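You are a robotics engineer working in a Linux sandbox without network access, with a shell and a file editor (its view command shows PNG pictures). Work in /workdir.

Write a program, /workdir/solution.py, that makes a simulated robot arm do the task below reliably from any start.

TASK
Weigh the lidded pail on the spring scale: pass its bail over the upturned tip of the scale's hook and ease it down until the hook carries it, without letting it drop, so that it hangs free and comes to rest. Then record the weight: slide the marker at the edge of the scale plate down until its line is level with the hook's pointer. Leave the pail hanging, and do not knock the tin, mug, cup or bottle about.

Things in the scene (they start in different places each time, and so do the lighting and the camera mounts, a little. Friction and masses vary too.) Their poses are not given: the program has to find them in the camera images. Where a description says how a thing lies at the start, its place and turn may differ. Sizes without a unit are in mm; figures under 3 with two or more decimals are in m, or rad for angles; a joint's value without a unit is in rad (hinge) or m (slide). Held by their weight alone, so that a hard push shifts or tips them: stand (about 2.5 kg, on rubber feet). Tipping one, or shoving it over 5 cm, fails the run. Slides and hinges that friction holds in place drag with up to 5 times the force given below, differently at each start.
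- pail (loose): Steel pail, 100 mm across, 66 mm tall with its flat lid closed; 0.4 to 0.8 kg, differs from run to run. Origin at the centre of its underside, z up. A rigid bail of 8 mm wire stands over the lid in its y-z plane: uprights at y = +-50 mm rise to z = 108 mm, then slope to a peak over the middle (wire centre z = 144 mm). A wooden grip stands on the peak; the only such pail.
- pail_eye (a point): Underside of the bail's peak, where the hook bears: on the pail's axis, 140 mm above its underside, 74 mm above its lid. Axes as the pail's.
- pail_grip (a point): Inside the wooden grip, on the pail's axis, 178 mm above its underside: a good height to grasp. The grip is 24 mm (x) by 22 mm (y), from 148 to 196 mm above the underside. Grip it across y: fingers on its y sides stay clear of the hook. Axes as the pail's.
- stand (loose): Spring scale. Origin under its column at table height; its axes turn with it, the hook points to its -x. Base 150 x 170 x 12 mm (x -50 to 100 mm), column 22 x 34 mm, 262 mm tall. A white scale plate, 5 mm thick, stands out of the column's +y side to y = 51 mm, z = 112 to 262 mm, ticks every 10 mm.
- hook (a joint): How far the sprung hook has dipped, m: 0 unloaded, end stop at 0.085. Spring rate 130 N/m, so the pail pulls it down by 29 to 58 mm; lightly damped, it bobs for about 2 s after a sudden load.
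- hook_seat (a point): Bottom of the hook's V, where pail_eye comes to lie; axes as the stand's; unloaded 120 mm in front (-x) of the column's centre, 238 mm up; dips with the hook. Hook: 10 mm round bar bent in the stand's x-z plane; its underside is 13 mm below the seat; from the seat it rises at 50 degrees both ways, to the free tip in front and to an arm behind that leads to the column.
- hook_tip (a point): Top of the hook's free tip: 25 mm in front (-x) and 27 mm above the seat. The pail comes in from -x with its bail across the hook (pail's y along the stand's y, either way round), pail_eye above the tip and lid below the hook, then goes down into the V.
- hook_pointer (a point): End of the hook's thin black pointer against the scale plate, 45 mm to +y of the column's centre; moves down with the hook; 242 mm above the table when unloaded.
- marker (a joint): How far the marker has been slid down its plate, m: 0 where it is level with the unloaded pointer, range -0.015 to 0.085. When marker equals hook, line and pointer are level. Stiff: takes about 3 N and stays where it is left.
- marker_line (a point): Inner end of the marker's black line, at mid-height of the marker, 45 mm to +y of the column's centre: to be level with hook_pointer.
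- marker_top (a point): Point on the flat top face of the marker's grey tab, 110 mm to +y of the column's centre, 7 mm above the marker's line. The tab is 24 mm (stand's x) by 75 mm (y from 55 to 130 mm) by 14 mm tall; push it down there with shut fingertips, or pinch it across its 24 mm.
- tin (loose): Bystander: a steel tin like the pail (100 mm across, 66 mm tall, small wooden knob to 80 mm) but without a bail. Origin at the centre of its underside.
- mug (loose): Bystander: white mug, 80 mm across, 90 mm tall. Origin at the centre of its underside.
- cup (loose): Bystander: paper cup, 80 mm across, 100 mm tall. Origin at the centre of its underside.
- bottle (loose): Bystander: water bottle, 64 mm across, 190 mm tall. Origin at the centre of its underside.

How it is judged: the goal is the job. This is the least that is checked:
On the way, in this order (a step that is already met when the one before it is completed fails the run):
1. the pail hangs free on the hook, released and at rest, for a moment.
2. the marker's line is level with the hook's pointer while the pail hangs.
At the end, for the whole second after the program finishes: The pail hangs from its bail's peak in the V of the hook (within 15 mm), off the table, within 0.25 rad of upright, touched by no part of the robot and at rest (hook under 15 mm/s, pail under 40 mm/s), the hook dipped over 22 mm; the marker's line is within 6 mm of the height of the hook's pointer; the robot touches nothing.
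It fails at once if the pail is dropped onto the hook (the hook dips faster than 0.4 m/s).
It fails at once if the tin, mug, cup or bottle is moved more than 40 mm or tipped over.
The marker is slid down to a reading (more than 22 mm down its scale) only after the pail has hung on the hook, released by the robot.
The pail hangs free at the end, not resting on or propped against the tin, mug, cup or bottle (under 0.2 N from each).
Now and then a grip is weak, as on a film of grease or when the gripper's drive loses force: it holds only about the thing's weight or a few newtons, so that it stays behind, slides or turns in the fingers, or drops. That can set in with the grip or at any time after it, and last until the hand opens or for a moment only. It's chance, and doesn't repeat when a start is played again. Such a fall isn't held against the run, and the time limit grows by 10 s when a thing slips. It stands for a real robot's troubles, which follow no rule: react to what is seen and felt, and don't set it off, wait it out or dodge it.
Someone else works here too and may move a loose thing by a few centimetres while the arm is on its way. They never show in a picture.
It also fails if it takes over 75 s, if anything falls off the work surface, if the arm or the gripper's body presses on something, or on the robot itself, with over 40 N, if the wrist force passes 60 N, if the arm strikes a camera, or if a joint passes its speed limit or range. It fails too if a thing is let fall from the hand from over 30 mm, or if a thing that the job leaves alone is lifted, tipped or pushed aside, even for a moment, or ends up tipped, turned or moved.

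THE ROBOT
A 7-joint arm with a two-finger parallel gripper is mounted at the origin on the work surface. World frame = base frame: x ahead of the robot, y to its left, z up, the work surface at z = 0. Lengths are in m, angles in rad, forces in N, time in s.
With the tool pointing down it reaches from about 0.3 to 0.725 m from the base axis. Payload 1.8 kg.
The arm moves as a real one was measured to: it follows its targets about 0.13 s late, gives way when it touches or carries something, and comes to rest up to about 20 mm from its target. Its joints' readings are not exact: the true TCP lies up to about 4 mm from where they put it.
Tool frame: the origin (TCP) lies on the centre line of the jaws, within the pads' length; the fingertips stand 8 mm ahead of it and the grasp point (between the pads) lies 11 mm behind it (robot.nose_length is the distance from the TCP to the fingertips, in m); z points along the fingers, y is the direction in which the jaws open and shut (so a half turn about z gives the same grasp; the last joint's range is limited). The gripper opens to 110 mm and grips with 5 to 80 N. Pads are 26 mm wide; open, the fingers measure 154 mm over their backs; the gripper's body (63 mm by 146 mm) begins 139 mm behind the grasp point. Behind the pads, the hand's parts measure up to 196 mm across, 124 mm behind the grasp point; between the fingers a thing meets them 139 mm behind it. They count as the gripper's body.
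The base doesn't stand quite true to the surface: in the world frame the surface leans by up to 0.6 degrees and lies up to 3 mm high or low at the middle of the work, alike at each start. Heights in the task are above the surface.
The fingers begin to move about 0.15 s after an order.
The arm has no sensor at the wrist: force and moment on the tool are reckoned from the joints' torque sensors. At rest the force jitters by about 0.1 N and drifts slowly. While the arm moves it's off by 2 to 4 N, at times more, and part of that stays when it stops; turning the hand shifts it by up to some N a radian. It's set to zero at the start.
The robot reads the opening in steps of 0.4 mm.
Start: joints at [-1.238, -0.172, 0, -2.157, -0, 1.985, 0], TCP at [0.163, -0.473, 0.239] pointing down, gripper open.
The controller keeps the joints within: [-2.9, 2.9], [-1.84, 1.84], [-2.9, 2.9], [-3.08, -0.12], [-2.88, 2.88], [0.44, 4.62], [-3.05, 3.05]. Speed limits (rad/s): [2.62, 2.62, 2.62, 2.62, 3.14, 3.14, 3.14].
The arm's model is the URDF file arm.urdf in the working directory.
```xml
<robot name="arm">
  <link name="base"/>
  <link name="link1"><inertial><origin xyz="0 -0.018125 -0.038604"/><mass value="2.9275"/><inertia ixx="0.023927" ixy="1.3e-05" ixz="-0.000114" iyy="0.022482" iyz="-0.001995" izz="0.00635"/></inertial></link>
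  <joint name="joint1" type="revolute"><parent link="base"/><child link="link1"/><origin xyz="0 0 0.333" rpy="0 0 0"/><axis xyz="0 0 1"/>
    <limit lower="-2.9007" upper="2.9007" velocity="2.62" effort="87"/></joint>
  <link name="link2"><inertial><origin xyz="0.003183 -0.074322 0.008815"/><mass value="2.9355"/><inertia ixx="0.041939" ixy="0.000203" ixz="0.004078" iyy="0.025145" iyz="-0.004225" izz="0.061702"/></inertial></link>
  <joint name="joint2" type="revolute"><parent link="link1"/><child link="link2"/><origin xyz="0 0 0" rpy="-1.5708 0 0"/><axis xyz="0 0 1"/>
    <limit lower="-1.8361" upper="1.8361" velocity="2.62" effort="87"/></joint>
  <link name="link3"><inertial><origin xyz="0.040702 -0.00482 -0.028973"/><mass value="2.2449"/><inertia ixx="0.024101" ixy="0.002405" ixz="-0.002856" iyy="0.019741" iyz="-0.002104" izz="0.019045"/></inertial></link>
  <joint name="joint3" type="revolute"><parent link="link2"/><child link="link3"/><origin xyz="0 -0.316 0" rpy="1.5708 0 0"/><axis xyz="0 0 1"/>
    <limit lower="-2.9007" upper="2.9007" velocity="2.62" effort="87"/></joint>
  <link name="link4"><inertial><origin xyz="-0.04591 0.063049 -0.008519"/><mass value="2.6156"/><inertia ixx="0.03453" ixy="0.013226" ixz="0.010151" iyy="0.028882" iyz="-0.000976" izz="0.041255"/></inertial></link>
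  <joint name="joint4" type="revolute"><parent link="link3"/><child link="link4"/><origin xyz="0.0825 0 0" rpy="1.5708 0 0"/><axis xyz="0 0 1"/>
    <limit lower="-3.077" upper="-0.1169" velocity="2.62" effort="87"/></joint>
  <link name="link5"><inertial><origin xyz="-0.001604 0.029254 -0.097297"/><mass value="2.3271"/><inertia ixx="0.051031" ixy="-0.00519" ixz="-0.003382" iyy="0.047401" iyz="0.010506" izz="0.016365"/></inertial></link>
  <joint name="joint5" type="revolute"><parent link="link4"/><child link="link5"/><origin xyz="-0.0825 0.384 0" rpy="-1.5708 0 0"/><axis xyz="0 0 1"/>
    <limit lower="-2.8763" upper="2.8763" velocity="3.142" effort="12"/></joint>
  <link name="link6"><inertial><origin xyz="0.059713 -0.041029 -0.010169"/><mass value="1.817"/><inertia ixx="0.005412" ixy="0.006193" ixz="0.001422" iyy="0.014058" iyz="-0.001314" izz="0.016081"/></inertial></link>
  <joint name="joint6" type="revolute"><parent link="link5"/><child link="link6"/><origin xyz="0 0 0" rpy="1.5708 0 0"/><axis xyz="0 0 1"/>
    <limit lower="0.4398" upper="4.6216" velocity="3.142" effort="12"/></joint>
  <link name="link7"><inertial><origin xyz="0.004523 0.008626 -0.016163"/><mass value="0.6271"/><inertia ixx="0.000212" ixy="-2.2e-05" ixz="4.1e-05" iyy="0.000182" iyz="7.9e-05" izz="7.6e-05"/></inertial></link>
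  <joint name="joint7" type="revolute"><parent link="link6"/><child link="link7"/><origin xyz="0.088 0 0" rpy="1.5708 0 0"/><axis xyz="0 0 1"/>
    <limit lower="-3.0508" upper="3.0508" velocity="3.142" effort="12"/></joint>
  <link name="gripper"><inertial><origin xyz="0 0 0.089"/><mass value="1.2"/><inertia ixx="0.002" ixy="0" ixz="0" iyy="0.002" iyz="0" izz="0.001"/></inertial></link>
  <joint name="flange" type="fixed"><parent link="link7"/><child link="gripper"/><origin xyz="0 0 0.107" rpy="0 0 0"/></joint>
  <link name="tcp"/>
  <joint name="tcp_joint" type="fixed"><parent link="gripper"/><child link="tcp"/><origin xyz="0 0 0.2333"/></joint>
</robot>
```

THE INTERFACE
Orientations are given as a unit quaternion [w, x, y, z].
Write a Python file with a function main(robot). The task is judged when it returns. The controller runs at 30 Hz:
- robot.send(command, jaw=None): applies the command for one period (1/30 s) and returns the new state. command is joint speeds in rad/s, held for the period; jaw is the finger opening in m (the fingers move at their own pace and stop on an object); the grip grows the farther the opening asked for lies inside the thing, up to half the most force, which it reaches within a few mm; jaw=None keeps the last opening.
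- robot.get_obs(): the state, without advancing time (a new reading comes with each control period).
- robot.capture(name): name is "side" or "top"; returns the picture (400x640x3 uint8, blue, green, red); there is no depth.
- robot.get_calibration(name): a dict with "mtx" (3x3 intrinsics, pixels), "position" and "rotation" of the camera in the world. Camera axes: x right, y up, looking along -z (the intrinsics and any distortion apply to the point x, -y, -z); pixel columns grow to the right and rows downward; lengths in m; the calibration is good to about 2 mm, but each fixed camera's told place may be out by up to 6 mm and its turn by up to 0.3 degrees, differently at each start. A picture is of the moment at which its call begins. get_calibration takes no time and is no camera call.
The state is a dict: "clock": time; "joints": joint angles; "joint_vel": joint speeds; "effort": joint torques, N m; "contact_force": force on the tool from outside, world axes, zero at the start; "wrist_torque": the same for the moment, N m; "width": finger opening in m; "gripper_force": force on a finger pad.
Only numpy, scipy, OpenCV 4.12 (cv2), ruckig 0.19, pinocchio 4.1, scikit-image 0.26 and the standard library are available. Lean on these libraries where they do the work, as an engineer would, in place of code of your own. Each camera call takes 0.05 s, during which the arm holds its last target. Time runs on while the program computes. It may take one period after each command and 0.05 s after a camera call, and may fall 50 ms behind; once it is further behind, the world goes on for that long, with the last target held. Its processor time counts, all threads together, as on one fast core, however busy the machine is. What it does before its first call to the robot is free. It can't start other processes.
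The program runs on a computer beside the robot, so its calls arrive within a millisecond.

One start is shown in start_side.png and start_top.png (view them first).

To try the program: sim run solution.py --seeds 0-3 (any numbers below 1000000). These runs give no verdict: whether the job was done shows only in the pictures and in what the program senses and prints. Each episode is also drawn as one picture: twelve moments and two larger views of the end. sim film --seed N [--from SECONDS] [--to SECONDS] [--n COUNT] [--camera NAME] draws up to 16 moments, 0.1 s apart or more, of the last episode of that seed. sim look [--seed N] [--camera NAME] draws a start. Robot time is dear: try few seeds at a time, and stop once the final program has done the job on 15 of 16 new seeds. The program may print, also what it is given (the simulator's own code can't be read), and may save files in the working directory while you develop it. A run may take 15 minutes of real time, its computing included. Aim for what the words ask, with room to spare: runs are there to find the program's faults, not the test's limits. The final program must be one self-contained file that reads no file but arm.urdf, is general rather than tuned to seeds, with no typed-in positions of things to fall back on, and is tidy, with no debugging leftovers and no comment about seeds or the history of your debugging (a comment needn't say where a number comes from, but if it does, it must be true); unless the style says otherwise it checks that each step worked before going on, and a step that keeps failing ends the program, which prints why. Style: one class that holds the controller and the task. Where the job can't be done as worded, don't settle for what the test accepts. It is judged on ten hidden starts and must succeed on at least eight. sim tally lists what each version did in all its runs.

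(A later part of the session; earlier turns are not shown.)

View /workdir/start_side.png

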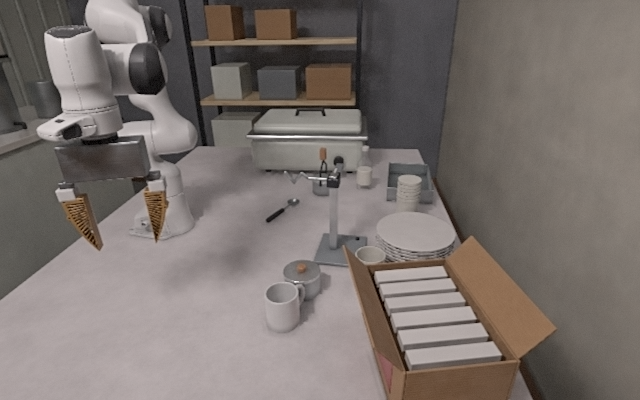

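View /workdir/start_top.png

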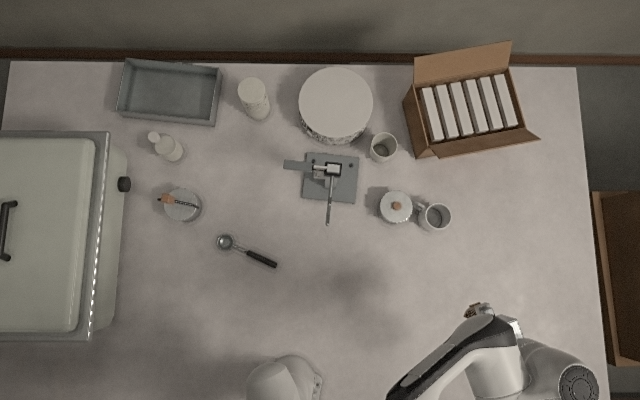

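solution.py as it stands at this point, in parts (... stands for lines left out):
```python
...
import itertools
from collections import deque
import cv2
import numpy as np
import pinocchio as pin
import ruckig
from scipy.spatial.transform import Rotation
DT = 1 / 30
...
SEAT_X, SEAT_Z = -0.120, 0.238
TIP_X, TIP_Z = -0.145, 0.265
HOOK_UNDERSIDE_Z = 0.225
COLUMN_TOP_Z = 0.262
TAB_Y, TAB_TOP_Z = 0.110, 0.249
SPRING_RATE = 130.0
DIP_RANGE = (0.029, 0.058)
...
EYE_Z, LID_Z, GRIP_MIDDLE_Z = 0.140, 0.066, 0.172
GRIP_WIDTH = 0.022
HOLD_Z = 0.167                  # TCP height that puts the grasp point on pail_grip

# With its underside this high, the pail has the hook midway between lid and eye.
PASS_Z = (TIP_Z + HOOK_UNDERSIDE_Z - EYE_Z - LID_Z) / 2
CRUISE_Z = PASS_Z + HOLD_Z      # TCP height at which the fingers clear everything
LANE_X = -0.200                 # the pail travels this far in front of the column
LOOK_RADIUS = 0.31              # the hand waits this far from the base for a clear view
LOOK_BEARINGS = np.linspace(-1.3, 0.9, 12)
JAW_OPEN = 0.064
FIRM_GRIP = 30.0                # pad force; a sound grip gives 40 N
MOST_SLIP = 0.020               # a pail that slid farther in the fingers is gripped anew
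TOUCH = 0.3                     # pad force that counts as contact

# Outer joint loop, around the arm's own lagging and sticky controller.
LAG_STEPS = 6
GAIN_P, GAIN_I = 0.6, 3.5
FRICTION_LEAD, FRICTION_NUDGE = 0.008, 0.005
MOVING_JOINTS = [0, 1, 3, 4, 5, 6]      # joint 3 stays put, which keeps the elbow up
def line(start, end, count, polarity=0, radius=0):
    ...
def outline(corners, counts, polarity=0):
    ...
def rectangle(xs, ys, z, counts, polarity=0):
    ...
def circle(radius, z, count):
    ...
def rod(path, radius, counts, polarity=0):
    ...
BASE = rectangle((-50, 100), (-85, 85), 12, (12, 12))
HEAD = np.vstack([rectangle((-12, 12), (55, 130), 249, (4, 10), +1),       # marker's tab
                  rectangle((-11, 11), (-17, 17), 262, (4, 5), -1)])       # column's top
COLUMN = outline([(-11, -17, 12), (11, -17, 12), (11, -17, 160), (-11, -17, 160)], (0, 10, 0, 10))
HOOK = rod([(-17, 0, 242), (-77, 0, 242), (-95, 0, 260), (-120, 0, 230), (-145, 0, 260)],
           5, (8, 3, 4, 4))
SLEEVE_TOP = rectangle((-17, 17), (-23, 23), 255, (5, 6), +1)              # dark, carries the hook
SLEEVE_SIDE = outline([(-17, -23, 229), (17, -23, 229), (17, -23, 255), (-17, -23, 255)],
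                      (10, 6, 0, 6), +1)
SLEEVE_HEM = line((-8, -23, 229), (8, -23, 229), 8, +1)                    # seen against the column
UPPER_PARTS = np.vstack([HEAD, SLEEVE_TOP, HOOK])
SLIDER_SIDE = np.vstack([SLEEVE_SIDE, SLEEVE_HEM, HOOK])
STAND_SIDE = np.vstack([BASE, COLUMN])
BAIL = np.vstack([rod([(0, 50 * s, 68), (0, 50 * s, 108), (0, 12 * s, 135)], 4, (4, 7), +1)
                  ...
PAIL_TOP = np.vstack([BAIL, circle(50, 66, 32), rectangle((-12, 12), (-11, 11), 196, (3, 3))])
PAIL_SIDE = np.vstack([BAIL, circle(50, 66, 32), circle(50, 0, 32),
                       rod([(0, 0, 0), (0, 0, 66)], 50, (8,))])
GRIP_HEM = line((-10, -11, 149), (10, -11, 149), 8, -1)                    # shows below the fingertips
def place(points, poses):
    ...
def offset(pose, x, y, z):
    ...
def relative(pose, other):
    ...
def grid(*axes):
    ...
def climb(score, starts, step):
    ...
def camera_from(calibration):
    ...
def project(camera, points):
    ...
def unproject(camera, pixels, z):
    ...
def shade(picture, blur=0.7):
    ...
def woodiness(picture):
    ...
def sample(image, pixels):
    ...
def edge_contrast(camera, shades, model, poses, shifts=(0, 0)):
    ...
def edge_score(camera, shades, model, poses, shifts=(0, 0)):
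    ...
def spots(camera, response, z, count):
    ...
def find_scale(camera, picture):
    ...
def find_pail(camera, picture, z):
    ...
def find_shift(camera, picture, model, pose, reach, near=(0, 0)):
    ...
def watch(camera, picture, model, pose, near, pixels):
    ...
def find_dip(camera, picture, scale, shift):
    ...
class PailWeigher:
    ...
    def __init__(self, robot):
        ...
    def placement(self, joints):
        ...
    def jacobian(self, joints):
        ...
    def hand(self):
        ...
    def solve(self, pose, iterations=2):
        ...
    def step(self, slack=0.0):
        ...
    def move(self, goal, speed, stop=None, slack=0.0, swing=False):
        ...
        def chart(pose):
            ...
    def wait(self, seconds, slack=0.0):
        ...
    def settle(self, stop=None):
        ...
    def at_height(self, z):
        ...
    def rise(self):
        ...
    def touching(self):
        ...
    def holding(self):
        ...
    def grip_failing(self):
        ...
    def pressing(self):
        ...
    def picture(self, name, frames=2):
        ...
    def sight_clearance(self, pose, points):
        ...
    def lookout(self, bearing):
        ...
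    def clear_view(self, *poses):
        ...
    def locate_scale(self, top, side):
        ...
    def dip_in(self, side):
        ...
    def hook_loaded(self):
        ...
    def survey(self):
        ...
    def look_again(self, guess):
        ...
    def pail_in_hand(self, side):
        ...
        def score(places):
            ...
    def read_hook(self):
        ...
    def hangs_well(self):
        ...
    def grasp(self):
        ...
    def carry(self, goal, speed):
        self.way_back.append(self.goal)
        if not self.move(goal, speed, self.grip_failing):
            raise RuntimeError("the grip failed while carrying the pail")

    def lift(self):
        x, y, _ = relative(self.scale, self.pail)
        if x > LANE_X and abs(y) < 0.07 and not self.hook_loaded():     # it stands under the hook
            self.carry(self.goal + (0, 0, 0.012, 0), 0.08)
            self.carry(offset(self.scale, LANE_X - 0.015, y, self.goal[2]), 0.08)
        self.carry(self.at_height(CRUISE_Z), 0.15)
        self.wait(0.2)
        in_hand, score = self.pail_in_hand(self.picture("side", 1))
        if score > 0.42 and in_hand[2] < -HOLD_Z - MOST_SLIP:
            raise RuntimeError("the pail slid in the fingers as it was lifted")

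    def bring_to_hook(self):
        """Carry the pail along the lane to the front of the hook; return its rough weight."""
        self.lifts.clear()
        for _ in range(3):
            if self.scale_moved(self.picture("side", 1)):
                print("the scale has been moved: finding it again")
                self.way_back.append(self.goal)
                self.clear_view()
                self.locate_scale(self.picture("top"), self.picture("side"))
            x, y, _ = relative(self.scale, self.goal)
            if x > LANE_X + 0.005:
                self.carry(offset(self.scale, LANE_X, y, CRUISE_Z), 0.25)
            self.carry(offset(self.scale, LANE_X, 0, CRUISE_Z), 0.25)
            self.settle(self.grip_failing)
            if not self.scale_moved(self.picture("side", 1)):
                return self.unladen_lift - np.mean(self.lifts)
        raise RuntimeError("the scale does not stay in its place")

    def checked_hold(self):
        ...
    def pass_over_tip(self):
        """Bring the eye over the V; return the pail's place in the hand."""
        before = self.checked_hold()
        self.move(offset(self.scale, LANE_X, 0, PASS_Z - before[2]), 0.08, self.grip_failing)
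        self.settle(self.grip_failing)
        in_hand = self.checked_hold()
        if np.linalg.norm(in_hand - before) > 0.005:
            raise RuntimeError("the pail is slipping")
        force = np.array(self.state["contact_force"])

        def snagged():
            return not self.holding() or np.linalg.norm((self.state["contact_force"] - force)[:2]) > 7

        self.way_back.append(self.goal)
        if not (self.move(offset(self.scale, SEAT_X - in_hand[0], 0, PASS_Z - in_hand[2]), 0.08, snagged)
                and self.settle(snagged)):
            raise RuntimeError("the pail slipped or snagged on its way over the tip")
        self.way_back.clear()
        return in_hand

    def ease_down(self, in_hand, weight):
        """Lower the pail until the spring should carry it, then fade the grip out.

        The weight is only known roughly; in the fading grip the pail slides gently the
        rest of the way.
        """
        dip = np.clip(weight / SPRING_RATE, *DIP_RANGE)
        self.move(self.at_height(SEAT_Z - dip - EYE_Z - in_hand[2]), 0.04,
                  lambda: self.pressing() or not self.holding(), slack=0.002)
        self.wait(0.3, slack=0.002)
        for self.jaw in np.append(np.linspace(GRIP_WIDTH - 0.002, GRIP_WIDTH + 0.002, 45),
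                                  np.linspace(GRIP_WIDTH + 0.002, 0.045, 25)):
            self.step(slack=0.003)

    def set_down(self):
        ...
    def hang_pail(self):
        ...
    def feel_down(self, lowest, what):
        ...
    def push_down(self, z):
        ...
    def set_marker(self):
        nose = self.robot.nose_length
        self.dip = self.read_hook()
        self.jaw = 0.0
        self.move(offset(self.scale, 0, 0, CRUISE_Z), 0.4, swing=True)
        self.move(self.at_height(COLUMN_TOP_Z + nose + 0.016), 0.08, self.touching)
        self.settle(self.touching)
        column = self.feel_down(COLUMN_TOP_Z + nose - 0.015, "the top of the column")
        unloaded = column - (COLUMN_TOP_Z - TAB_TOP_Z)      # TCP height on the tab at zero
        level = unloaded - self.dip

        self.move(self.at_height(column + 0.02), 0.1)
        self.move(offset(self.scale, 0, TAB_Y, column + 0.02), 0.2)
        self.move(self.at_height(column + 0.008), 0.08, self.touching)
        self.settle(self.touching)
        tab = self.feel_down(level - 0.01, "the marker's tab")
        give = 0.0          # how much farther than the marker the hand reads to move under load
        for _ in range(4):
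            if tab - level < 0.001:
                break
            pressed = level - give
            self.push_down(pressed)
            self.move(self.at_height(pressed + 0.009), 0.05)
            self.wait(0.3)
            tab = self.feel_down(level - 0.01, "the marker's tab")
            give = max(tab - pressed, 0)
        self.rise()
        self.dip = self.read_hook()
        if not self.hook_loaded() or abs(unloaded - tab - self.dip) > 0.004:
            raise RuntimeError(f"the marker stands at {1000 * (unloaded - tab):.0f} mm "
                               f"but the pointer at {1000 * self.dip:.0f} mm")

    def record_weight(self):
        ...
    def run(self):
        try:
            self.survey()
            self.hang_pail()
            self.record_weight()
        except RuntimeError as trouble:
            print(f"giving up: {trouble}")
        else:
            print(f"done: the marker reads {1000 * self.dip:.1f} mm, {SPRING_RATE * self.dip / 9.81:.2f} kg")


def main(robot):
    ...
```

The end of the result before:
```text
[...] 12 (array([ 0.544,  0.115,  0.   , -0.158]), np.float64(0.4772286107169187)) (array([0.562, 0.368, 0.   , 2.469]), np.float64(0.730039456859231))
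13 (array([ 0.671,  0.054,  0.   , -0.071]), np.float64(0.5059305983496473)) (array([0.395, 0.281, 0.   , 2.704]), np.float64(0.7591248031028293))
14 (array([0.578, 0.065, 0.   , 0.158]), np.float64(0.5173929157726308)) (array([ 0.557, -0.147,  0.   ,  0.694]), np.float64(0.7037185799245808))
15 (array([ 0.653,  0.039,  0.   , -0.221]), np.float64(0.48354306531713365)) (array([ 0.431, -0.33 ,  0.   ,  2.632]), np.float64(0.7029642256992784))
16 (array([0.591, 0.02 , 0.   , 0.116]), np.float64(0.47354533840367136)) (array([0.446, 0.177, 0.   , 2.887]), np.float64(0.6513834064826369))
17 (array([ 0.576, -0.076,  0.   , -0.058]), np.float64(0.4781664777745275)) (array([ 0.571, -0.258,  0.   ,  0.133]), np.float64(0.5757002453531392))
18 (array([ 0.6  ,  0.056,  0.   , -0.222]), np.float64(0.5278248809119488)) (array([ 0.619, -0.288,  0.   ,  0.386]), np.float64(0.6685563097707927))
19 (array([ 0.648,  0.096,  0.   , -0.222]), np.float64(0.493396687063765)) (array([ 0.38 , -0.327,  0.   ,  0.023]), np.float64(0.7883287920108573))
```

```bash
cd /workdir; 
cat > fE.py <<'E'

_st=PailWeigher.step;_c=[0]
def _step(self,slack=0.):
    if _c[0]==0 and _stack[-1]=='ease_d' and self.hand()[2]<.295: _c[0]=1;print('  INJECT',self.state['clock'],relative(self.scale,self.hand()))
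    if 0<_c[0]<=12:
        _c[0]+=1;j=self.jaw;self.jaw=.026;_st(self,slack);self.jaw=j
    else: _st(self,slack)
PailWeigher.step=_step
E
sed -n '/^_sv=/,$p' fA.py >> fE.py
cat > fF.py <<'E'

_hw=PailWeigher.hangs_well;_n=[0]
def _w(self):
    _n[0]+=1;return _hw(self) and _n[0]>1
PailWeigher.hangs_well=_w
E
cat > fG.py <<'E'

_gr=PailWeigher.grasp;_n=[.026,.013,0,0,0]
def _g(self):
    self.pail=self.pail+(0,0,_n[0],0);_gr(self);_n.pop(0)
PailWeigher.grasp=_g
E
for x in E:11 F:13 G:17; do f=${x%:*}; cat solution.py trace.py f$f.py rec.py > dev$f.py; sim run dev$f.py --seeds ${x#*:} > /tmp/o$f 2>&1 & done; wait; cat /tmp/o[E-G]
```

```text
seed 11: ran (41.43 s, 0.41 s of it while the program computed)
  peaks (forces smoothed over 0.04 s; joint_speed as a share of its limit): {'wrist_N': 6.72, 'joint_speed': 0.49}
  printed:
    ID 2ba37a
      0.2 survey scale [ 0.5482  0.0935  0.     -0.2428] pail [ 0.3938 -0.3382  0.     -0.4966] rel [ -46.1471 -456.115     0.    ] dip 0.0
      7.2 grasp err [0.6857 0.5595 0.8761 1.01  ] w 19.8
      8.9 pail_in_hand [-4.1875  0.     -6.3125] q 0.64
      13.1 bring_to_hook dip est 41.5
      13.2 pail_in_hand [-6.125  0.    -8.   ] q 0.51
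      14.0 pail_in_hand [ -5.     0.   -10.25] q 0.50
      INJECT 16.6 [-0.1142  0.002   0.2944]
      19.4 ease_down [-113.6983    2.291   279.941 ] F -1.9
      22.1 survey scale [ 0.5482  0.0935  0.     -0.2428] pail [ 0.4333  0.1261  0.0617 -0.2316] rel [-119.3571    4.0499   61.7134] dip 36.3
       22.18 [-119.3571    4.0499] 0.009
       22.32 [-119.3571    4.0499] 0.011
       22.48 [-119.4484    3.8986] 0.009
       22.62 [-119.3571    4.0499] 0.011
       22.77 [-119.4784    4.0199] 0.011
       22.93 [-119.5397    3.7472] 0.022
       23.07 [-119.4484    3.8986] 0.009
       23.23 [-119.4784    4.0199] 0.011
       23.38 [-119.4784    4.0199] 0.009
       23.52 [-119.3571    4.0499] 0.009
       23.68 [-119.4784    4.0199] 0.009
       23.82 [-119.4784    4.0199] 0.009
       23.98 [-119.4784    4.0199] 0.009
       24.12 [-119.3571    4.0499] 0.011
      25.0 read_hook 36.30
      29.1 feel_down the top of the column 268.65
      33.6 feel_down the marker's tab 256.41
      38.0 feel_down the marker's tab 219.91
      40.1 read_hook 36.35
    done: the marker reads 36.4 mm, 0.48 kg
seed 11 drawn, picture: /workdir/pics/film_33_11.png
1 run
seed 13: ran (50.16 s, 0.54 s of it while the program computed)
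  peaks (forces smoothed over 0.04 s; joint_speed as a share of its limit): {'wrist_N': 12.44, 'joint_speed': 0.53}; upsets: ['pail was moved 32 mm at 5.0 s']
  printed:
    ID 81a326
      0.2 survey scale [ 0.6707  0.0543  0.     -0.072 ] pail [ 0.3947  0.2813  0.     -0.4378] rel [-291.6238  206.5517    0.    ] dip 0.0
    the pail has been moved: trying again
      9.2 survey scale [ 0.6707  0.0543  0.     -0.072 ] pail [ 0.3772  0.2538  0.     -0.4285] rel [-307.0124  177.8986    0.    ] dip -0.1
      14.5 grasp err [ 0.2074  0.1128  0.8331 -0.2284] w 19.8
      16.2 pail_in_hand [4.5625 0.     4.625 ] q 0.63
      18.3 bring_to_hook dip est 32.6
      18.4 pail_in_hand [2.25  0.    3.375] q 0.72
      19.2 pail_in_hand [2.5625 0.     3.9375] q 0.71
      25.7 ease_down [-121.3394    0.252   227.8526] F -0.7
      28.7 survey scale [ 0.6707  0.0543  0.     -0.072 ] pail [ 0.5513  0.064   0.0674 -0.0635] rel [-119.6971    1.0582   67.3851] dip 30.6
      29.8 read_hook 30.54
      35.0 feel_down the top of the column 268.62
      38.8 feel_down the marker's tab 263.41
      42.9 feel_down the marker's tab 226.52
      45.9 feel_down the marker's tab 223.89
      48.9 read_hook 30.76
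    done: the marker reads 30.8 mm, 0.41 kg
seed 13 drawn, picture: /workdir/pics/film_32_13.png
1 run
seed 17: ran (53.83 s, 0.53 s of it while the program computed)
  peaks (forces smoothed over 0.04 s; joint_speed as a share of its limit): {'wrist_N': 12.48, 'joint_speed': 0.56}
  printed:
    ID b77d38
      0.2 survey scale [ 0.5764 -0.0753  0.     -0.0659] pail [ 0.5708 -0.2577  0.      0.1325] rel [   6.3339 -182.3098    0.    ] dip 0.0
      7.8 grasp err [ 0.369  -0.1822  1.5599  1.0184] w 18.7
      9.3 pail_in_hand [  1.375   0.    -24.25 ] q 0.71
    the pail slid in the fingers as it was lifted: trying again
      14.7 survey scale [ 0.5764 -0.0753  0.     -0.0659] pail [ 0.5707 -0.2504  0.      0.1363] rel [   5.7642 -175.04      0.    ] dip 0.0
      20.6 grasp err [ 0.5293 -0.8196  1.7249 -0.8047] w 19.8
      22.1 pail_in_hand [  0.125    0.     -11.1875] q 0.71
      25.5 bring_to_hook dip est 40.2
      25.6 pail_in_hand [ -0.8125   0.     -13.8125] q 0.69
      26.4 pail_in_hand [ -0.125   0.    -14.   ] q 0.74
      33.1 ease_down [-117.0294   -0.5233  238.1655] F 0.2
      35.9 survey scale [ 0.5764 -0.0753  0.     -0.0659] pail [ 0.4593 -0.0636  0.0575 -0.0503] rel [-117.7063    3.9373   57.5376] dip 40.5
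      37.1 read_hook 40.45
      41.2 feel_down the top of the column 267.39
      46.2 feel_down the marker's tab 249.81
      50.5 feel_down the marker's tab 214.93
      52.5 read_hook 40.37
    done: the marker reads 40.4 mm, 0.53 kg
seed 17 drawn, picture: /workdir/pics/film_34_17.png
1 run
```

```bash
cd /workdir; python3 - <<'E'
s=open('solution.py').read()
def rep(a,b):
    global s
    assert s.count(a)==1,a
    s=s.replace(a,b)
rep("if x > LANE_X and abs(y) < 0.07 and not self.hook_loaded():     # it stands under the hook","if x > TIP_X - 0.03 and abs(y) < 0.07 and not self.hook_loaded():       # it stands under the hook")
rep("self.carry(offset(self.scale, LANE_X - 0.015, y, self.goal[2]), 0.08)","self.carry(offset(self.scale, LANE_X, y, self.goal[2]), 0.08)")
rep('''                self.way_back.append(self.goal)
                self.clear_view()
''','''                self.carry(self.lookout(np.arctan2(self.goal[1], self.goal[0])), 0.2)
                self.clear_view()
''')
rep("y, CRUISE_Z), 0.25)","y, CRUISE_Z), 0.2)")
rep("LANE_X, 0, CRUISE_Z), 0.25)","LANE_X, 0, CRUISE_Z), 0.2)")
rep("(in_hand - before) > 0.005","(in_hand - before) > 0.006")
a=s.index("        def snagged():");b=s.index("    def ease_down")
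s=s[:a]+'''        def past_tip(hand):
            return relative(self.scale, hand)[0] + in_hand[0] - TIP_X

        def trouble():
            snagged = np.linalg.norm((self.state["contact_force"] - force)[:2]) > 7
            return snagged or not self.holding() or (self.grip_failing() and past_tip(self.goal) < -0.01)

        self.way_back.append(self.goal)
        if self.move(offset(self.scale, SEAT_X - in_hand[0], 0, PASS_Z - in_hand[2]), 0.08, trouble):
            self.settle(trouble)
        if past_tip(self.hand()) < 0.005:       # beyond the tip, the safe way is down into the V
            raise RuntimeError("the pail slipped or snagged on its way over the tip")
        self.way_back.clear()
        return in_hand

'''+s[b:]
rep('''        self.dip = self.read_hook()
        if not self.hook_loaded() or abs(unloaded - tab - self.dip) > 0.004:
            raise RuntimeError(f"the marker stands at {1000 * (unloaded - tab):.0f} mm "
                               f"but the pointer at {1000 * self.dip:.0f} mm")
''','''        self.dip = self.read_hook()
        readings = f"marker at {1000 * (unloaded - tab):.1f} mm, pointer at {1000 * self.dip:.1f} mm"
        if not self.hook_loaded() or abs(unloaded - tab - self.dip) > 0.003:
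            raise RuntimeError(f"not level: {readings}")
        print(f"done: {readings}; the pail weighs {SPRING_RATE * self.dip / 9.81:.2f} kg")
''')
rep('''        else:
            print(f"done: the marker reads {1000 * self.dip:.1f} mm, {SPRING_RATE * self.dip / 9.81:.2f} kg")
''','')
open('solution.py','w').write(s)
E
sed -i 's/_n\[0\]+=1;return _hw(self) and _n\[0\]>1/ok=_hw(self);_n[0]+=ok;return ok and _n[0]>1/' fF.py
sed -n '/^class/,$p' solution.py; cat solution.py trace.py fF.py rec.py > devF.py; sim run devF.py --seeds 7
```

```text
class PailWeigher:
    """Controller and task.  A step that fails raises RuntimeError with the reason."""

    def __init__(self, robot):
        self.model = pin.buildModelFromUrdf("arm.urdf")
        self.data = self.model.createData()
        self.tcp_frame = self.model.getFrameId("tcp")

        self.robot = robot
        self.top = camera_from(robot.get_calibration("top"))
        self.side = camera_from(robot.get_calibration("side"))
        self.state = robot.get_obs()

        self.joint_goals = deque([np.array(self.state["joints"])] * (LAG_STEPS + 1), LAG_STEPS + 1)
        self.joint_target = self.joint_goals[-1].copy()     # the sum of the speeds sent
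        self.integral = np.zeros(7)
        self.goal = self.hand()
        self.jaw = JAW_OPEN
        self.lifts = deque(maxlen=120)      # recent vertical forces on the tool

        self.scale = self.pail = None       # poses
        self.dip = 0.0
        self.side_shift = None              # where the side picture has the scale, less where it should be
        self.dip_zero = 0.0
        self.scale_moved = self.pail_moved = None       # tests on a side picture
        self.alarms = 0
        self.unladen_lift = 0.0
        self.way_back = []                  # hand poses passed since the pail was picked up

    # ------------------------------------------------------------ controller

    def placement(self, joints):
        pin.framesForwardKinematics(self.model, self.data, np.asarray(joints))
        return self.data.oMf[self.tcp_frame]

    def jacobian(self, joints):
        return pin.computeFrameJacobian(self.model, self.data, joints, self.tcp_frame,
                                        pin.LOCAL_WORLD_ALIGNED)[:, MOVING_JOINTS]

    def hand(self):
        """The measured pose of the TCP."""
        tcp = self.placement(self.state["joints"])
        return np.append(tcp.translation, np.arctan2(tcp.rotation[1, 0], tcp.rotation[0, 0]))

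    def solve(self, pose, iterations=2):
        """Joints for a hand pose, starting from the latest ones."""
        joints = self.joint_goals[-1].copy()
        turn = pin.rpy.rpyToMatrix(np.pi, 0, pose[3])
        for _ in range(iterations):
            tcp = self.placement(joints)
            error = np.append(pose[:3] - tcp.translation, pin.log3(turn @ tcp.rotation.T))
            jacobian = self.jacobian(joints)
            change = np.linalg.solve(jacobian.T @ jacobian + 1e-4 * np.eye(6), jacobian.T @ error)
            joints[MOVING_JOINTS] += change / max(1, np.abs(change).max() / 0.4)
        return np.clip(joints, self.model.lowerPositionLimit + 0.05, self.model.upperPositionLimit - 0.05)

    def step(self, slack=0.0):
        """One period towards self.goal; sideways errors within `slack` are not fought."""
        joints = self.solve(self.goal)
        speed = (joints - self.joint_goals[-1]) / DT
        self.joint_goals.append(joints)
        error = self.joint_goals[0] - self.state["joints"]
        if slack:
            jacobian = self.jacobian(joints)
            excused = np.clip(jacobian[:2] @ error[MOVING_JOINTS], -slack, slack)
            error[MOVING_JOINTS] -= np.linalg.solve(jacobian, np.append(excused, np.zeros(4)))
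        self.integral = np.clip(self.integral + GAIN_I * DT * error, -0.15, 0.15)
        target = (joints + GAIN_P * error + self.integral
                  + FRICTION_LEAD * np.tanh(speed / 0.01) + FRICTION_NUDGE * np.tanh(error / 0.004))
        limit = 0.7 * self.model.velocityLimit
        command = np.clip((target - self.joint_target) / DT, -limit, limit)
        self.joint_target += command * DT
        self.state = self.robot.send(command, jaw=self.jaw)
        self.lifts.append(self.state["contact_force"][2])

    def move(self, goal, speed, stop=None, slack=0.0, swing=False):
        """Go straight to `goal`, or swing there round the base.  False if `stop` cut it short."""
        def chart(pose):
            return [np.hypot(*pose[:2]), np.arctan2(pose[1], pose[0]), *pose[2:]] if swing else list(pose)

        rates = np.array([speed, speed / 0.45 if swing else speed, speed, 1.0])
        pushes = np.array([0.8, 1.8 if swing else 0.8, 0.8, 2.5])
        request = ruckig.InputParameter(4)
        request.current_position, request.target_position = chart(self.goal), chart(goal)
        request.max_velocity, request.max_acceleration, request.max_jerk = rates, pushes, 4 * pushes
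        request.synchronization = ruckig.Synchronization.Phase
        path = ruckig.Trajectory(4)
        ruckig.Ruckig(4).calculate(request, path)
        for time in np.arange(DT, path.duration + DT, DT):
            a, b, z, yaw = path.at_time(min(time, path.duration))[0]
            self.goal = np.array([a * np.cos(b), a * np.sin(b), z, yaw] if swing else [a, b, z, yaw])
            self.step(slack)
            if stop and stop():
                return False
        return True

    def wait(self, seconds, slack=0.0):
        for _ in range(round(seconds / DT)):
            self.step(slack)

    def settle(self, stop=None):
        """Wait until the hand is still at its goal.  False if `stop` cut it short."""
        for count in range(45):
            self.step()
            if stop and stop():
                return False
            if (count >= LAG_STEPS and np.linalg.norm((self.hand() - self.goal)[:3]) < 0.002
                    and np.abs(self.state["joint_vel"]).max() < 0.02):
                break
        return True

    def at_height(self, z):
        return np.array([self.goal[0], self.goal[1], z, self.goal[3]])

    def rise(self):
        self.move(self.at_height(CRUISE_Z), 0.25)

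    def touching(self):
        return self.state["gripper_force"] > TOUCH

    def holding(self):
        return abs(self.state["width"] - GRIP_WIDTH) < 0.006 and self.touching()

    def grip_failing(self):
        return not self.holding() or self.state["gripper_force"] < FIRM_GRIP

    def pressing(self):
        return self.state["contact_force"][2] > self.unladen_lift + 5

    # ------------------------------------------------------------ looking

    def picture(self, name, frames=2):
        picture = np.mean([self.robot.capture(name) for _ in range(frames)], axis=0, dtype=np.float32)
        self.state = self.robot.get_obs()
        return picture

    def sight_clearance(self, pose, points):
        """Least distance between the arm's skeleton at `pose` and the top camera's rays to the points."""
        tcp = self.placement(self.solve(pose, 10)).translation.copy()
        knots = [self.data.oMi[joint].translation for joint in (2, 3, 4, 6, 7)] + [tcp]
        skeleton = np.vstack([np.linspace(a, b, 6) for a, b in zip(knots, knots[1:])]) - self.top[0]
        rays = points - self.top[0]
        rays /= np.linalg.norm(rays, axis=1, keepdims=True)
        return np.linalg.norm(np.cross(skeleton[:, None], rays), axis=-1).min()

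    def lookout(self, bearing):
        return np.array([LOOK_RADIUS * np.cos(bearing), LOOK_RADIUS * np.sin(bearing), *self.goal[2:]])

    def clear_view(self, *poses):
        """Swing the arm just far enough for the top camera to see the scale and the poses."""
        points = np.vstack([place([(0, 0, 0), (0, TAB_Y, TAB_TOP_Z), (TIP_X, 0, SEAT_Z)], self.scale)[0],
                            *[place([(0, 0, 0), (0, 0, EYE_Z)], pose)[0] for pose in poses]])
        best = max(map(self.lookout, LOOK_BEARINGS),
                   key=lambda pose: (min(self.sight_clearance(pose, points), 0.15),
                                     -np.linalg.norm(pose - self.goal)))
        self.move(best, 0.4, swing=True)
        self.wait(0.2)

    def locate_scale(self, top, side):
        """Find the scale and, unless the hook is loaded, take the zero of its reading."""
        pose, score = find_scale(self.top, top)
        if score < 0.33:
            raise RuntimeError("the scale is not to be seen")
        self.scale = pose
        if self.side_shift is not None:
            self.dip = self.dip_in(side)
        if not self.hook_loaded():
            # The parts level with the hook place it best, whatever the lean of table and camera.
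            shades = shade(top)
            self.scale = climb(lambda p: edge_score(self.top, shades, UPPER_PARTS, p),
                               self.scale[None], (0.001, 0.001, 0, 0.01))[0]
            rough = find_shift(self.side, side, np.vstack([STAND_SIDE, SLIDER_SIDE]), self.scale, 8)
            self.side_shift = find_shift(self.side, side, SLIDER_SIDE, self.scale, 1, rough)
            self.dip_zero = find_dip(self.side, side, self.scale, self.side_shift)
        self.scale_moved = watch(self.side, side, STAND_SIDE, self.scale, self.side_shift, 1.5)

    def dip_in(self, side):
        return find_dip(self.side, side, self.scale, self.side_shift) - self.dip_zero

    def hook_loaded(self):
        return self.dip > 0.02

    def survey(self):
        """Find the scale, and the pail on the table or on the hook."""
        top, side = self.picture("top"), self.picture("side")
        if self.scale is None or self.scale_moved(side):
            self.locate_scale(top, side)
        self.dip = self.dip_in(side)
        self.pail, score = find_pail(self.top, top, SEAT_Z - self.dip - EYE_Z if self.hook_loaded() else 0)
        if score < 0.48:
            raise RuntimeError("no upright pail is to be seen")
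        # Either way round will do: take the one nearer to the scale's turn.
        self.pail[3] -= np.pi * np.round((self.pail[3] - self.scale[3]) / np.pi)
        self.pail_moved = watch(self.side, side, PAIL_SIDE, self.pail, self.side_shift, 1.0)

    def look_again(self, guess):
        """Let go, get out of the way and survey; if that fails the arm may still hide something."""
        self.jaw = JAW_OPEN
        self.wait(0.3)
        self.rise()
        self.clear_view(guess)
        for bearing in LOOK_BEARINGS[[0, -1]]:
            try:
                return self.survey()
            except RuntimeError as trouble:
                print(f"{trouble}: moving the arm aside")
                self.move(self.lookout(bearing), 0.4, swing=True)
                self.wait(0.2)
        return self.survey()

    def pail_in_hand(self, side):
        """Where the side picture puts the pail's underside in the hand's frame, and the fit's score."""
        hand, shades, wood = self.hand(), shade(side), woodiness(side)

        def score(places):
            poses = np.c_[place(places, hand)[0], np.full(len(places), hand[3])]
            return (edge_score(self.side, shades, PAIL_SIDE, poses, self.side_shift)
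                    + 0.4 * edge_score(self.side, wood, GRIP_HEM, poses, self.side_shift))

        starts = grid(np.arange(-0.03, 0.031, 0.002), [0], np.arange(-0.045, 0.016, 0.002) - HOLD_Z)
        return climb(score, starts, (0.001, 0, 0.001))

    def read_hook(self):
        """The hook's dip, once it has stopped bobbing."""
        self.settle()
        dips = deque(maxlen=5)
        for _ in range(40):
            dips.append(self.dip_in(self.picture("side", 1)))
            if len(dips) == dips.maxlen and np.ptp(dips) < 0.0015:
                return np.mean(dips)
            self.wait(2 * DT)
        raise RuntimeError("the hook does not come to rest")

    def hangs_well(self):
        x, y, _ = relative(self.scale, self.pail)
        return self.hook_loaded() and np.hypot(x - SEAT_X, y) < 0.010

    # ------------------------------------------------------------ hanging the pail

    def grasp(self):
        self.rise()
        self.move(offset(self.pail, 0, 0, CRUISE_Z - self.pail[2]), 0.45, swing=True)
        self.wait(0.2)
        for height, speed in ((HOLD_Z + 0.055, 0.15), (HOLD_Z, 0.08)):
            if not (self.move(offset(self.pail, 0, 0, height), speed, self.touching) and self.settle(self.touching)):
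                raise RuntimeError("a finger met something on the way down to the pail")
            # A half-hidden pail can look moved every time; after two alarms, touch decides.
            if self.alarms < 2 and self.pail_moved(self.picture("side")):
                self.alarms += 1
                raise RuntimeError("the pail has been moved")
        self.unladen_lift = np.mean(self.lifts)
        for _ in range(3):
            for self.jaw in np.append(np.linspace(0.045, 0.012, 15), 0):
                self.step(slack=0.003)
            self.wait(0.4, slack=0.003)
            if not self.grip_failing():
                return
            if not self.holding():
                raise RuntimeError("the fingers missed the pail's grip")
            print("the grip is weak: gripping again")
            self.jaw = 0.045
            self.wait(0.5)
        raise RuntimeError("the grip stays weak")

    def carry(self, goal, speed):
        self.way_back.append(self.goal)
        if not self.move(goal, speed, self.grip_failing):
            raise RuntimeError("the grip failed while carrying the pail")

    def lift(self):
        x, y, _ = relative(self.scale, self.pail)
        if x > TIP_X - 0.03 and abs(y) < 0.07 and not self.hook_loaded():       # it stands under the hook
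            self.carry(self.goal + (0, 0, 0.012, 0), 0.08)
            self.carry(offset(self.scale, LANE_X, y, self.goal[2]), 0.08)
        self.carry(self.at_height(CRUISE_Z), 0.15)
        self.wait(0.2)
        in_hand, score = self.pail_in_hand(self.picture("side", 1))
        if score > 0.42 and in_hand[2] < -HOLD_Z - MOST_SLIP:
            raise RuntimeError("the pail slid in the fingers as it was lifted")

    def bring_to_hook(self):
        """Carry the pail along the lane to the front of the hook; return its rough weight."""
        self.lifts.clear()
        for _ in range(3):
            if self.scale_moved(self.picture("side", 1)):
                print("the scale has been moved: finding it again")
                self.carry(self.lookout(np.arctan2(self.goal[1], self.goal[0])), 0.2)
                self.clear_view()
                self.locate_scale(self.picture("top"), self.picture("side"))
            x, y, _ = relative(self.scale, self.goal)
            if x > LANE_X + 0.005:
                self.carry(offset(self.scale, LANE_X, y, CRUISE_Z), 0.2)
            self.carry(offset(self.scale, LANE_X, 0, CRUISE_Z), 0.2)
            self.settle(self.grip_failing)
            if not self.scale_moved(self.picture("side", 1)):
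                return self.unladen_lift - np.mean(self.lifts)
        raise RuntimeError("the scale does not stay in its place")

    def checked_hold(self):
        """The pail's place in the hand, which must be a sound one."""
        in_hand, score = self.pail_in_hand(self.picture("side"))
        if self.grip_failing() or score < 0.25 or in_hand[2] < -HOLD_Z - MOST_SLIP or abs(in_hand[0]) > 0.018:
            raise RuntimeError("the pail is not held well")
        return in_hand

    def pass_over_tip(self):
        """Bring the eye over the V; return the pail's place in the hand."""
        before = self.checked_hold()
        self.move(offset(self.scale, LANE_X, 0, PASS_Z - before[2]), 0.08, self.grip_failing)
        self.settle(self.grip_failing)
        in_hand = self.checked_hold()
        if np.linalg.norm(in_hand - before) > 0.006:
            raise RuntimeError("the pail is slipping")
        force = np.array(self.state["contact_force"])

        def past_tip(hand):
            return relative(self.scale, hand)[0] + in_hand[0] - TIP_X

        def trouble():
            snagged = np.linalg.norm((self.state["contact_force"] - force)[:2]) > 7
            return snagged or not self.holding() or (self.grip_failing() and past_tip(self.goal) < -0.01)

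        self.way_back.append(self.goal)
        if self.move(offset(self.scale, SEAT_X - in_hand[0], 0, PASS_Z - in_hand[2]), 0.08, trouble):
            self.settle(trouble)
        if past_tip(self.hand()) < 0.005:       # beyond the tip, the safe way is down into the V
            raise RuntimeError("the pail slipped or snagged on its way over the tip")
        self.way_back.clear()
        return in_hand

    def ease_down(self, in_hand, weight):
        """Lower the pail until the spring should carry it, then fade the grip out.

        The weight is only known roughly; in the fading grip the pail slides gently the
        rest of the way.
        """
        dip = np.clip(weight / SPRING_RATE, *DIP_RANGE)
        self.move(self.at_height(SEAT_Z - dip - EYE_Z - in_hand[2]), 0.04,
                  lambda: self.pressing() or not self.holding(), slack=0.002)
        self.wait(0.3, slack=0.002)
        for self.jaw in np.append(np.linspace(GRIP_WIDTH - 0.002, GRIP_WIDTH + 0.002, 45),
                                  np.linspace(GRIP_WIDTH + 0.002, 0.045, 25)):
            self.step(slack=0.003)

    def set_down(self):
        """Take the pail back to where it was picked up, if it is still in the hand."""
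        while self.way_back and self.holding():
            goal = self.way_back.pop()
            self.move(goal, 0.25 if self.way_back else 0.08, lambda: self.pressing() or not self.holding())
        self.way_back.clear()
        self.wait(0.3, slack=0.003)

    def hang_pail(self):
        for _ in range(5):
            try:
                self.grasp()
                self.lift()
                weight = self.bring_to_hook()
                self.ease_down(self.pass_over_tip(), weight)
            except RuntimeError as trouble:
                print(f"{trouble}: trying again")
                self.set_down()
            self.look_again(self.goal - (0, 0, HOLD_Z, 0))
            if self.hangs_well():
                return
        raise RuntimeError("the pail could not be hung in the hook's V")

    # ------------------------------------------------------------ setting the marker

    def feel_down(self, lowest, what):
        """Sink until the shut fingertips touch something; return the TCP's height there."""
        if self.move(self.at_height(lowest), 0.012, self.touching, slack=0.001):
            raise RuntimeError(f"the fingertips did not find {what}")
        return self.hand()[2]

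    def push_down(self, z):
        """Press down until the TCP is at z, slowing on the way, then take the load off."""
        unladen = self.integral.copy()
        while (remaining := self.hand()[2] - z) > 0:
            if self.state["gripper_force"] > 14 or self.goal[2] < z - 0.02:
                self.integral = unladen
                raise RuntimeError("the marker does not slide")
            self.goal[2] -= np.clip(1.5 * (remaining - 0.002), 0.004, 0.025) * DT
            self.step(slack=0.003)
        self.integral = unladen
        self.goal[2] = z
        self.joint_goals.extend([self.solve(self.goal)] * LAG_STEPS)

    def set_marker(self):
        nose = self.robot.nose_length
        self.dip = self.read_hook()
        self.jaw = 0.0
        self.move(offset(self.scale, 0, 0, CRUISE_Z), 0.4, swing=True)
        self.move(self.at_height(COLUMN_TOP_Z + nose + 0.016), 0.08, self.touching)
        self.settle(self.touching)
        column = self.feel_down(COLUMN_TOP_Z + nose - 0.015, "the top of the column")
        unloaded = column - (COLUMN_TOP_Z - TAB_TOP_Z)      # TCP height on the tab at zero
        level = unloaded - self.dip

        self.move(self.at_height(column + 0.02), 0.1)
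        self.move(offset(self.scale, 0, TAB_Y, column + 0.02), 0.2)
        self.move(self.at_height(column + 0.008), 0.08, self.touching)
        self.settle(self.touching)
        tab = self.feel_down(level - 0.01, "the marker's tab")
        give = 0.0          # how much farther than the marker the hand reads to move under load
        for _ in range(4):
            if tab - level < 0.001:
                break
            pressed = level - give
            self.push_down(pressed)
            self.move(self.at_height(pressed + 0.009), 0.05)
            self.wait(0.3)
            tab = self.feel_down(level - 0.01, "the marker's tab")
            give = max(tab - pressed, 0)
        self.rise()
        self.dip = self.read_hook()
        readings = f"marker at {1000 * (unloaded - tab):.1f} mm, pointer at {1000 * self.dip:.1f} mm"
        if not self.hook_loaded() or abs(unloaded - tab - self.dip) > 0.003:
            raise RuntimeError(f"not level: {readings}")
        print(f"done: {readings}; the pail weighs {SPRING_RATE * self.dip / 9.81:.2f} kg")

    def record_weight(self):
        for _ in range(2):
            try:
                return self.set_marker()
            except RuntimeError as trouble:
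                print(trouble)
                self.rise()
                self.look_again(self.pail)
                if not self.hangs_well():
                    raise RuntimeError("the pail no longer hangs in the hook's V") from trouble
        raise RuntimeError("the marker could not be set")

    def run(self):
        try:
            self.survey()
            self.hang_pail()
            self.record_weight()
        except RuntimeError as trouble:
            print(f"giving up: {trouble}")


def main(robot):
    PailWeigher(robot).run()
seed 7: ran (63.68 s, 0.62 s of it while the program computed)
  peaks (forces smoothed over 0.04 s; joint_speed as a share of its limit): {'wrist_N': 8.09, 'joint_speed': 0.53}
  printed:
    ID f4adaf
      0.2 survey scale [ 0.6546  0.1339  0.     -0.1259] pail [0.4498 0.1464 0.     0.0819] rel [-204.7568  -13.3833    0.    ] dip 0.0
      8.2 grasp err [0.2182 0.9651 0.7036 0.4811] w 20.2
      9.9 pail_in_hand [-3.5     0.     -4.6875] q 0.53
      11.1 bring_to_hook dip est 47.7
      11.2 pail_in_hand [-4.6875  0.     -4.875 ] q 0.53
      11.9 pail_in_hand [-4.8125  0.     -4.6875] q 0.52
      18.8 ease_down [-111.734     1.9558  222.0117] F -1.0
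      21.9 survey scale [ 0.6546  0.1339  0.     -0.1259] pail [ 0.5366  0.1523  0.0554 -0.1297] rel [-119.3534    3.417    55.4149] dip 42.6
      26.9 grasp err [-0.4075 -1.271   0.4965 -0.1577] w 20.2
      28.2 pail_in_hand [-4.625  0.     0.875] q 0.51
      30.1 bring_to_hook dip est 44.8
      30.2 pail_in_hand [-4.625  0.     1.   ] q 0.55
      30.8 pail_in_hand [-4.875   0.      1.1875] q 0.55
      37.7 ease_down [-111.7284   -0.0852  219.2014] F -0.8
      40.8 survey scale [ 0.6546  0.1339  0.     -0.1259] pail [ 0.5365  0.1523  0.0554 -0.1372] rel [-119.4782    3.3999   55.4202] dip 42.6
      42.0 read_hook 42.63
      47.1 feel_down the top of the column 269.45
      51.9 feel_down the marker's tab 259.08
      56.7 feel_down the marker's tab 215.28
      59.3 feel_down the marker's tab 213.38
      62.3 read_hook 42.57
    done: marker at 43.1 mm, pointer at 42.6 mm; the pail weighs 0.56 kg
seed 7 drawn, picture: /workdir/pics/film_35_7.png
1 run
```

```bash
cd /workdir; python3 - <<'E'
s=open('solution.py').read()
def rep(a,b):
    global s
    assert s.count(a)==1,a
    s=s.replace(a,b)
rep('''            for self.jaw in np.append(np.linspace(0.045, 0.012, 15), 0):
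                self.step(slack=0.003)
''','''            self.sweep_jaw(JAW_AJAR, GRIP_WIDTH / 2, 0.5)
            self.jaw = 0.0
''')
rep("self.jaw = 0.045\n","self.jaw = JAW_AJAR\n")
rep('''        for self.jaw in np.append(np.linspace(GRIP_WIDTH - 0.002, GRIP_WIDTH + 0.002, 45),
                                  np.linspace(GRIP_WIDTH + 0.002, 0.045, 25)):
            self.step(slack=0.003)
''','''        self.sweep_jaw(GRIP_WIDTH - 0.002, GRIP_WIDTH + 0.002, 1.5)
        self.sweep_jaw(GRIP_WIDTH + 0.002, JAW_AJAR, 0.8)
''')
rep("JAW_OPEN = 0.064\n","JAW_OPEN, JAW_AJAR = 0.064, 0.045\n")
rep('''    def at_height(self, z):''','''    def sweep_jaw(self, start, end, seconds):
        for opening in np.linspace(start, end, round(seconds / DT)):
            self.jaw = opening
            self.step(slack=0.003)

    def at_height(self, z):''')
a=s.index("        self.lifts = deque");b=s.index("    # ------------------------------------------------------------ controller")
s=s[:a]+'''        self.up_forces = deque(maxlen=120)  # recent vertical forces on the tool
        self.empty_force = 0.0              # their mean with the hand empty

        self.scale = self.pail = None       # poses
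        self.side_shift = None              # pixel error of the side camera near the hook
        self.dip = 0.0
        self.dip_zero = 0.0                 # what find_dip gives for the unloaded hook
        self.scale_moved = self.pail_moved = None       # tests on a side picture
        self.alarms = 0                     # how often the pail has looked moved
        self.way_back = []                  # hand poses passed since the pail was picked up

'''+s[b:]
s=s.replace("self.lifts","self.up_forces").replace("self.unladen_lift","self.empty_force")
rep('''        pushes = np.array(''','''        accelerations = np.array(''')
rep('''        request.max_velocity, request.max_acceleration, request.max_jerk = rates, pushes, 4 * pushes
''','''        request.max_velocity, request.max_acceleration = rates, accelerations
        request.max_jerk = 4 * accelerations
''')
rep('''            if not (self.move(offset(self.pail, 0, 0, height), speed, self.touching) and self.settle(self.touching)):
''','''            goal = offset(self.pail, 0, 0, height)
            if not (self.move(goal, speed, self.touching) and self.settle(self.touching)):
''')
rep('''    def grasp(self):
''','''    def grasp(self):
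        """Come down round the grip, checking that the pail is still there, and grip it firmly."""
''')
rep('''    def set_marker(self):
''','''    def set_marker(self):
        """Touch the column's top for a datum, then push the tab down until it feels level."""
''')
rep('''    def run(self):''','''    # ------------------------------------------------------------ the job

    def run(self):''')
open('solution.py','w').write(s)
E
sed -i 's/unladen_lift/empty_force/' trace.py; awk 'length>120' solution.py; sed -n '1,/^class/p' solution.py | head -125; time sim run solution.py --seeds 100-103
```

```text
"""Hang the pail on the spring scale, then slide the marker down to the reading.

The scale and the pail are found by fitting edge models to the top picture.  The side
picture tells whether either has been moved, how the pail sits in the hand and how far
the hook has dipped.  The marker is set by touch, measured from the top of the column.

A pose is (x, y, z, yaw) in the world; the hand always points down.  Units are m, rad, N
and s, except that the edge models are drawn in mm.
"""
import itertools
from collections import deque

import cv2
import numpy as np
import pinocchio as pin
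import ruckig
from scipy.spatial.transform import Rotation

DT = 1 / 30

# The scale in its own frame, unloaded.
SEAT_X, SEAT_Z = -0.120, 0.238
TIP_X, TIP_Z = -0.145, 0.265
HOOK_UNDERSIDE_Z = 0.225
COLUMN_TOP_Z = 0.262
TAB_Y, TAB_TOP_Z = 0.110, 0.249
SPRING_RATE = 130.0
DIP_RANGE = (0.029, 0.058)

# The pail in its own frame.
EYE_Z, LID_Z, GRIP_MIDDLE_Z = 0.140, 0.066, 0.172
GRIP_WIDTH = 0.022
HOLD_Z = 0.167                  # TCP height that puts the grasp point on pail_grip

# With its underside this high, the pail has the hook midway between lid and eye.
PASS_Z = (TIP_Z + HOOK_UNDERSIDE_Z - EYE_Z - LID_Z) / 2
CRUISE_Z = PASS_Z + HOLD_Z      # TCP height at which the fingers clear everything
LANE_X = -0.200                 # the pail travels this far in front of the column
LOOK_RADIUS = 0.31              # the hand waits this far from the base for a clear view
LOOK_BEARINGS = np.linspace(-1.3, 0.9, 12)
JAW_OPEN, JAW_AJAR = 0.064, 0.045
FIRM_GRIP = 30.0                # pad force; a sound grip gives 40 N
MOST_SLIP = 0.020               # a pail that slid farther in the fingers is gripped anew
TOUCH = 0.3                     # pad force that counts as contact

# Outer joint loop, around the arm's own lagging and sticky controller.
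LAG_STEPS = 6
GAIN_P, GAIN_I = 0.6, 3.5
FRICTION_LEAD, FRICTION_NUDGE = 0.008, 0.005
MOVING_JOINTS = [0, 1, 3, 4, 5, 6]      # joint 3 stays put, which keeps the elbow up


# ---------------------------------------------------------------- edge models
# A model has one row per edge sample: point (3), tangent (3), radius, polarity.  The edge
# is seen `radius` to the right of the tangent; polarity is +1 if it is brighter on the
# right, -1 if darker, and 0 if it may be either.

def line(start, end, count, polarity=0, radius=0):
    points = np.linspace(start, end, 2 * count + 1)[1::2] / 1000
    tangent = np.subtract(end, start) / np.linalg.norm(np.subtract(end, start))
    return np.hstack([points, np.tile([*tangent, radius / 1000, polarity], (count, 1))])


def outline(corners, counts, polarity=0):
    """Closed polygon, given anticlockwise as the camera sees it."""
    ends = corners[1:] + corners[:1]
    return np.vstack([line(a, b, n, polarity) for a, b, n in zip(corners, ends, counts)])


def rectangle(xs, ys, z, counts, polarity=0):
    corners = [(xs[0], ys[0], z), (xs[1], ys[0], z), (xs[1], ys[1], z), (xs[0], ys[1], z)]
    return outline(corners, counts * 2, polarity)


def circle(radius, z, count):
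    angles = np.linspace(0, 2 * np.pi, count, endpoint=False)
    return outline([(radius * np.cos(a), radius * np.sin(a), z) for a in angles], [1] * count)


def rod(path, radius, counts, polarity=0):
    """Both flanks of a round bar."""
    return np.vstack([line(*ends, n, polarity, radius)
                      for a, b, n in zip(path, path[1:], counts) for ends in ((a, b), (b, a))])


BASE = rectangle((-50, 100), (-85, 85), 12, (12, 12))
HEAD = np.vstack([rectangle((-12, 12), (55, 130), 249, (4, 10), +1),       # marker's tab
                  rectangle((-11, 11), (-17, 17), 262, (4, 5), -1)])       # column's top
COLUMN = outline([(-11, -17, 12), (11, -17, 12), (11, -17, 160), (-11, -17, 160)], (0, 10, 0, 10))
HOOK = rod([(-17, 0, 242), (-77, 0, 242), (-95, 0, 260), (-120, 0, 230), (-145, 0, 260)],
           5, (8, 3, 4, 4))
SLEEVE_TOP = rectangle((-17, 17), (-23, 23), 255, (5, 6), +1)              # dark, carries the hook
SLEEVE_SIDE = outline([(-17, -23, 229), (17, -23, 229), (17, -23, 255), (-17, -23, 255)],
                      (10, 6, 0, 6), +1)
SLEEVE_HEM = line((-8, -23, 229), (8, -23, 229), 8, +1)                    # seen against the column
UPPER_PARTS = np.vstack([HEAD, SLEEVE_TOP, HOOK])
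SLIDER_SIDE = np.vstack([SLEEVE_SIDE, SLEEVE_HEM, HOOK])
STAND_SIDE = np.vstack([BASE, COLUMN])

BAIL = np.vstack([rod([(0, 50 * s, 68), (0, 50 * s, 108), (0, 12 * s, 135)], 4, (4, 7), +1)
                  for s in (-1, 1)])
PAIL_TOP = np.vstack([BAIL, circle(50, 66, 32), rectangle((-12, 12), (-11, 11), 196, (3, 3))])
PAIL_SIDE = np.vstack([BAIL, circle(50, 66, 32), circle(50, 0, 32),
                       rod([(0, 0, 0), (0, 0, 66)], 50, (8,))])
GRIP_HEM = line((-10, -11, 149), (10, -11, 149), 8, -1)                    # shows below the fingertips


# ---------------------------------------------------------------- geometry and pictures

def place(points, poses):
    """World coordinates (poses x points x 3) of points given in each pose's frame."""
    x, y, z, yaw = np.atleast_2d(poses).T[..., None]
    px, py, pz = np.atleast_2d(points).T
    c, s = np.cos(yaw), np.sin(yaw)
    return np.stack([x + c * px - s * py, y + s * px + c * py, z + pz], axis=-1)


def offset(pose, x, y, z):
    """The pose shifted along its own axes."""
    return np.append(place((x, y, z), pose)[0, 0], pose[3])


def relative(pose, other):
    """Position of `other` in the frame of `pose`."""
    return place(other[:3] - pose[:3], (0, 0, 0, -pose[3]))[0, 0]
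seed 100: ran (43.19 s, 0.41 s of it while the program computed)
  peaks (forces smoothed over 0.04 s; joint_speed as a share of its limit): {'wrist_N': 12.32, 'joint_speed': 0.53}
  printed:
    done: marker at 53.7 mm, pointer at 54.5 mm; the pail weighs 0.72 kg
seed 101: ran (43.88 s, 0.53 s of it while the program computed)
  peaks (forces smoothed over 0.04 s; joint_speed as a share of its limit): {'wrist_N': 12.49, 'joint_speed': 0.52}
  printed:
    done: marker at 47.1 mm, pointer at 48.0 mm; the pail weighs 0.64 kg
seed 102: ran (46.17 s, 0.52 s of it while the program computed)
  peaks (forces smoothed over 0.04 s; joint_speed as a share of its limit): {'wrist_N': 11.64, 'joint_speed': 0.51}; upsets: ['pail was moved 26 mm at 5.0 s']
  printed:
    the pail has been moved: trying again
    done: marker at 32.4 mm, pointer at 33.4 mm; the pail weighs 0.44 kg
seed 103: ran (52.23 s, 0.62 s of it while the program computed)
  peaks (forces smoothed over 0.04 s; joint_speed as a share of its limit): {'wrist_N': 11.58, 'joint_speed': 0.54}; upsets: ['pail was moved 18 mm at 4.9 s']
  printed:
    the pail has been moved: trying again
    done: marker at 50.1 mm, pointer at 49.5 mm; the pail weighs 0.66 kg
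seed 100 drawn, picture: /workdir/pics/film_39_100.png
seed 101 drawn, picture: /workdir/pics/film_39_101.png
seed 102 drawn, picture: /workdir/pics/film_39_102.png
seed 103 drawn, picture: /workdir/pics/film_39_103.png
4 run

real	1m58.379s
user	0m0.076s
sys	0m0.027s
```

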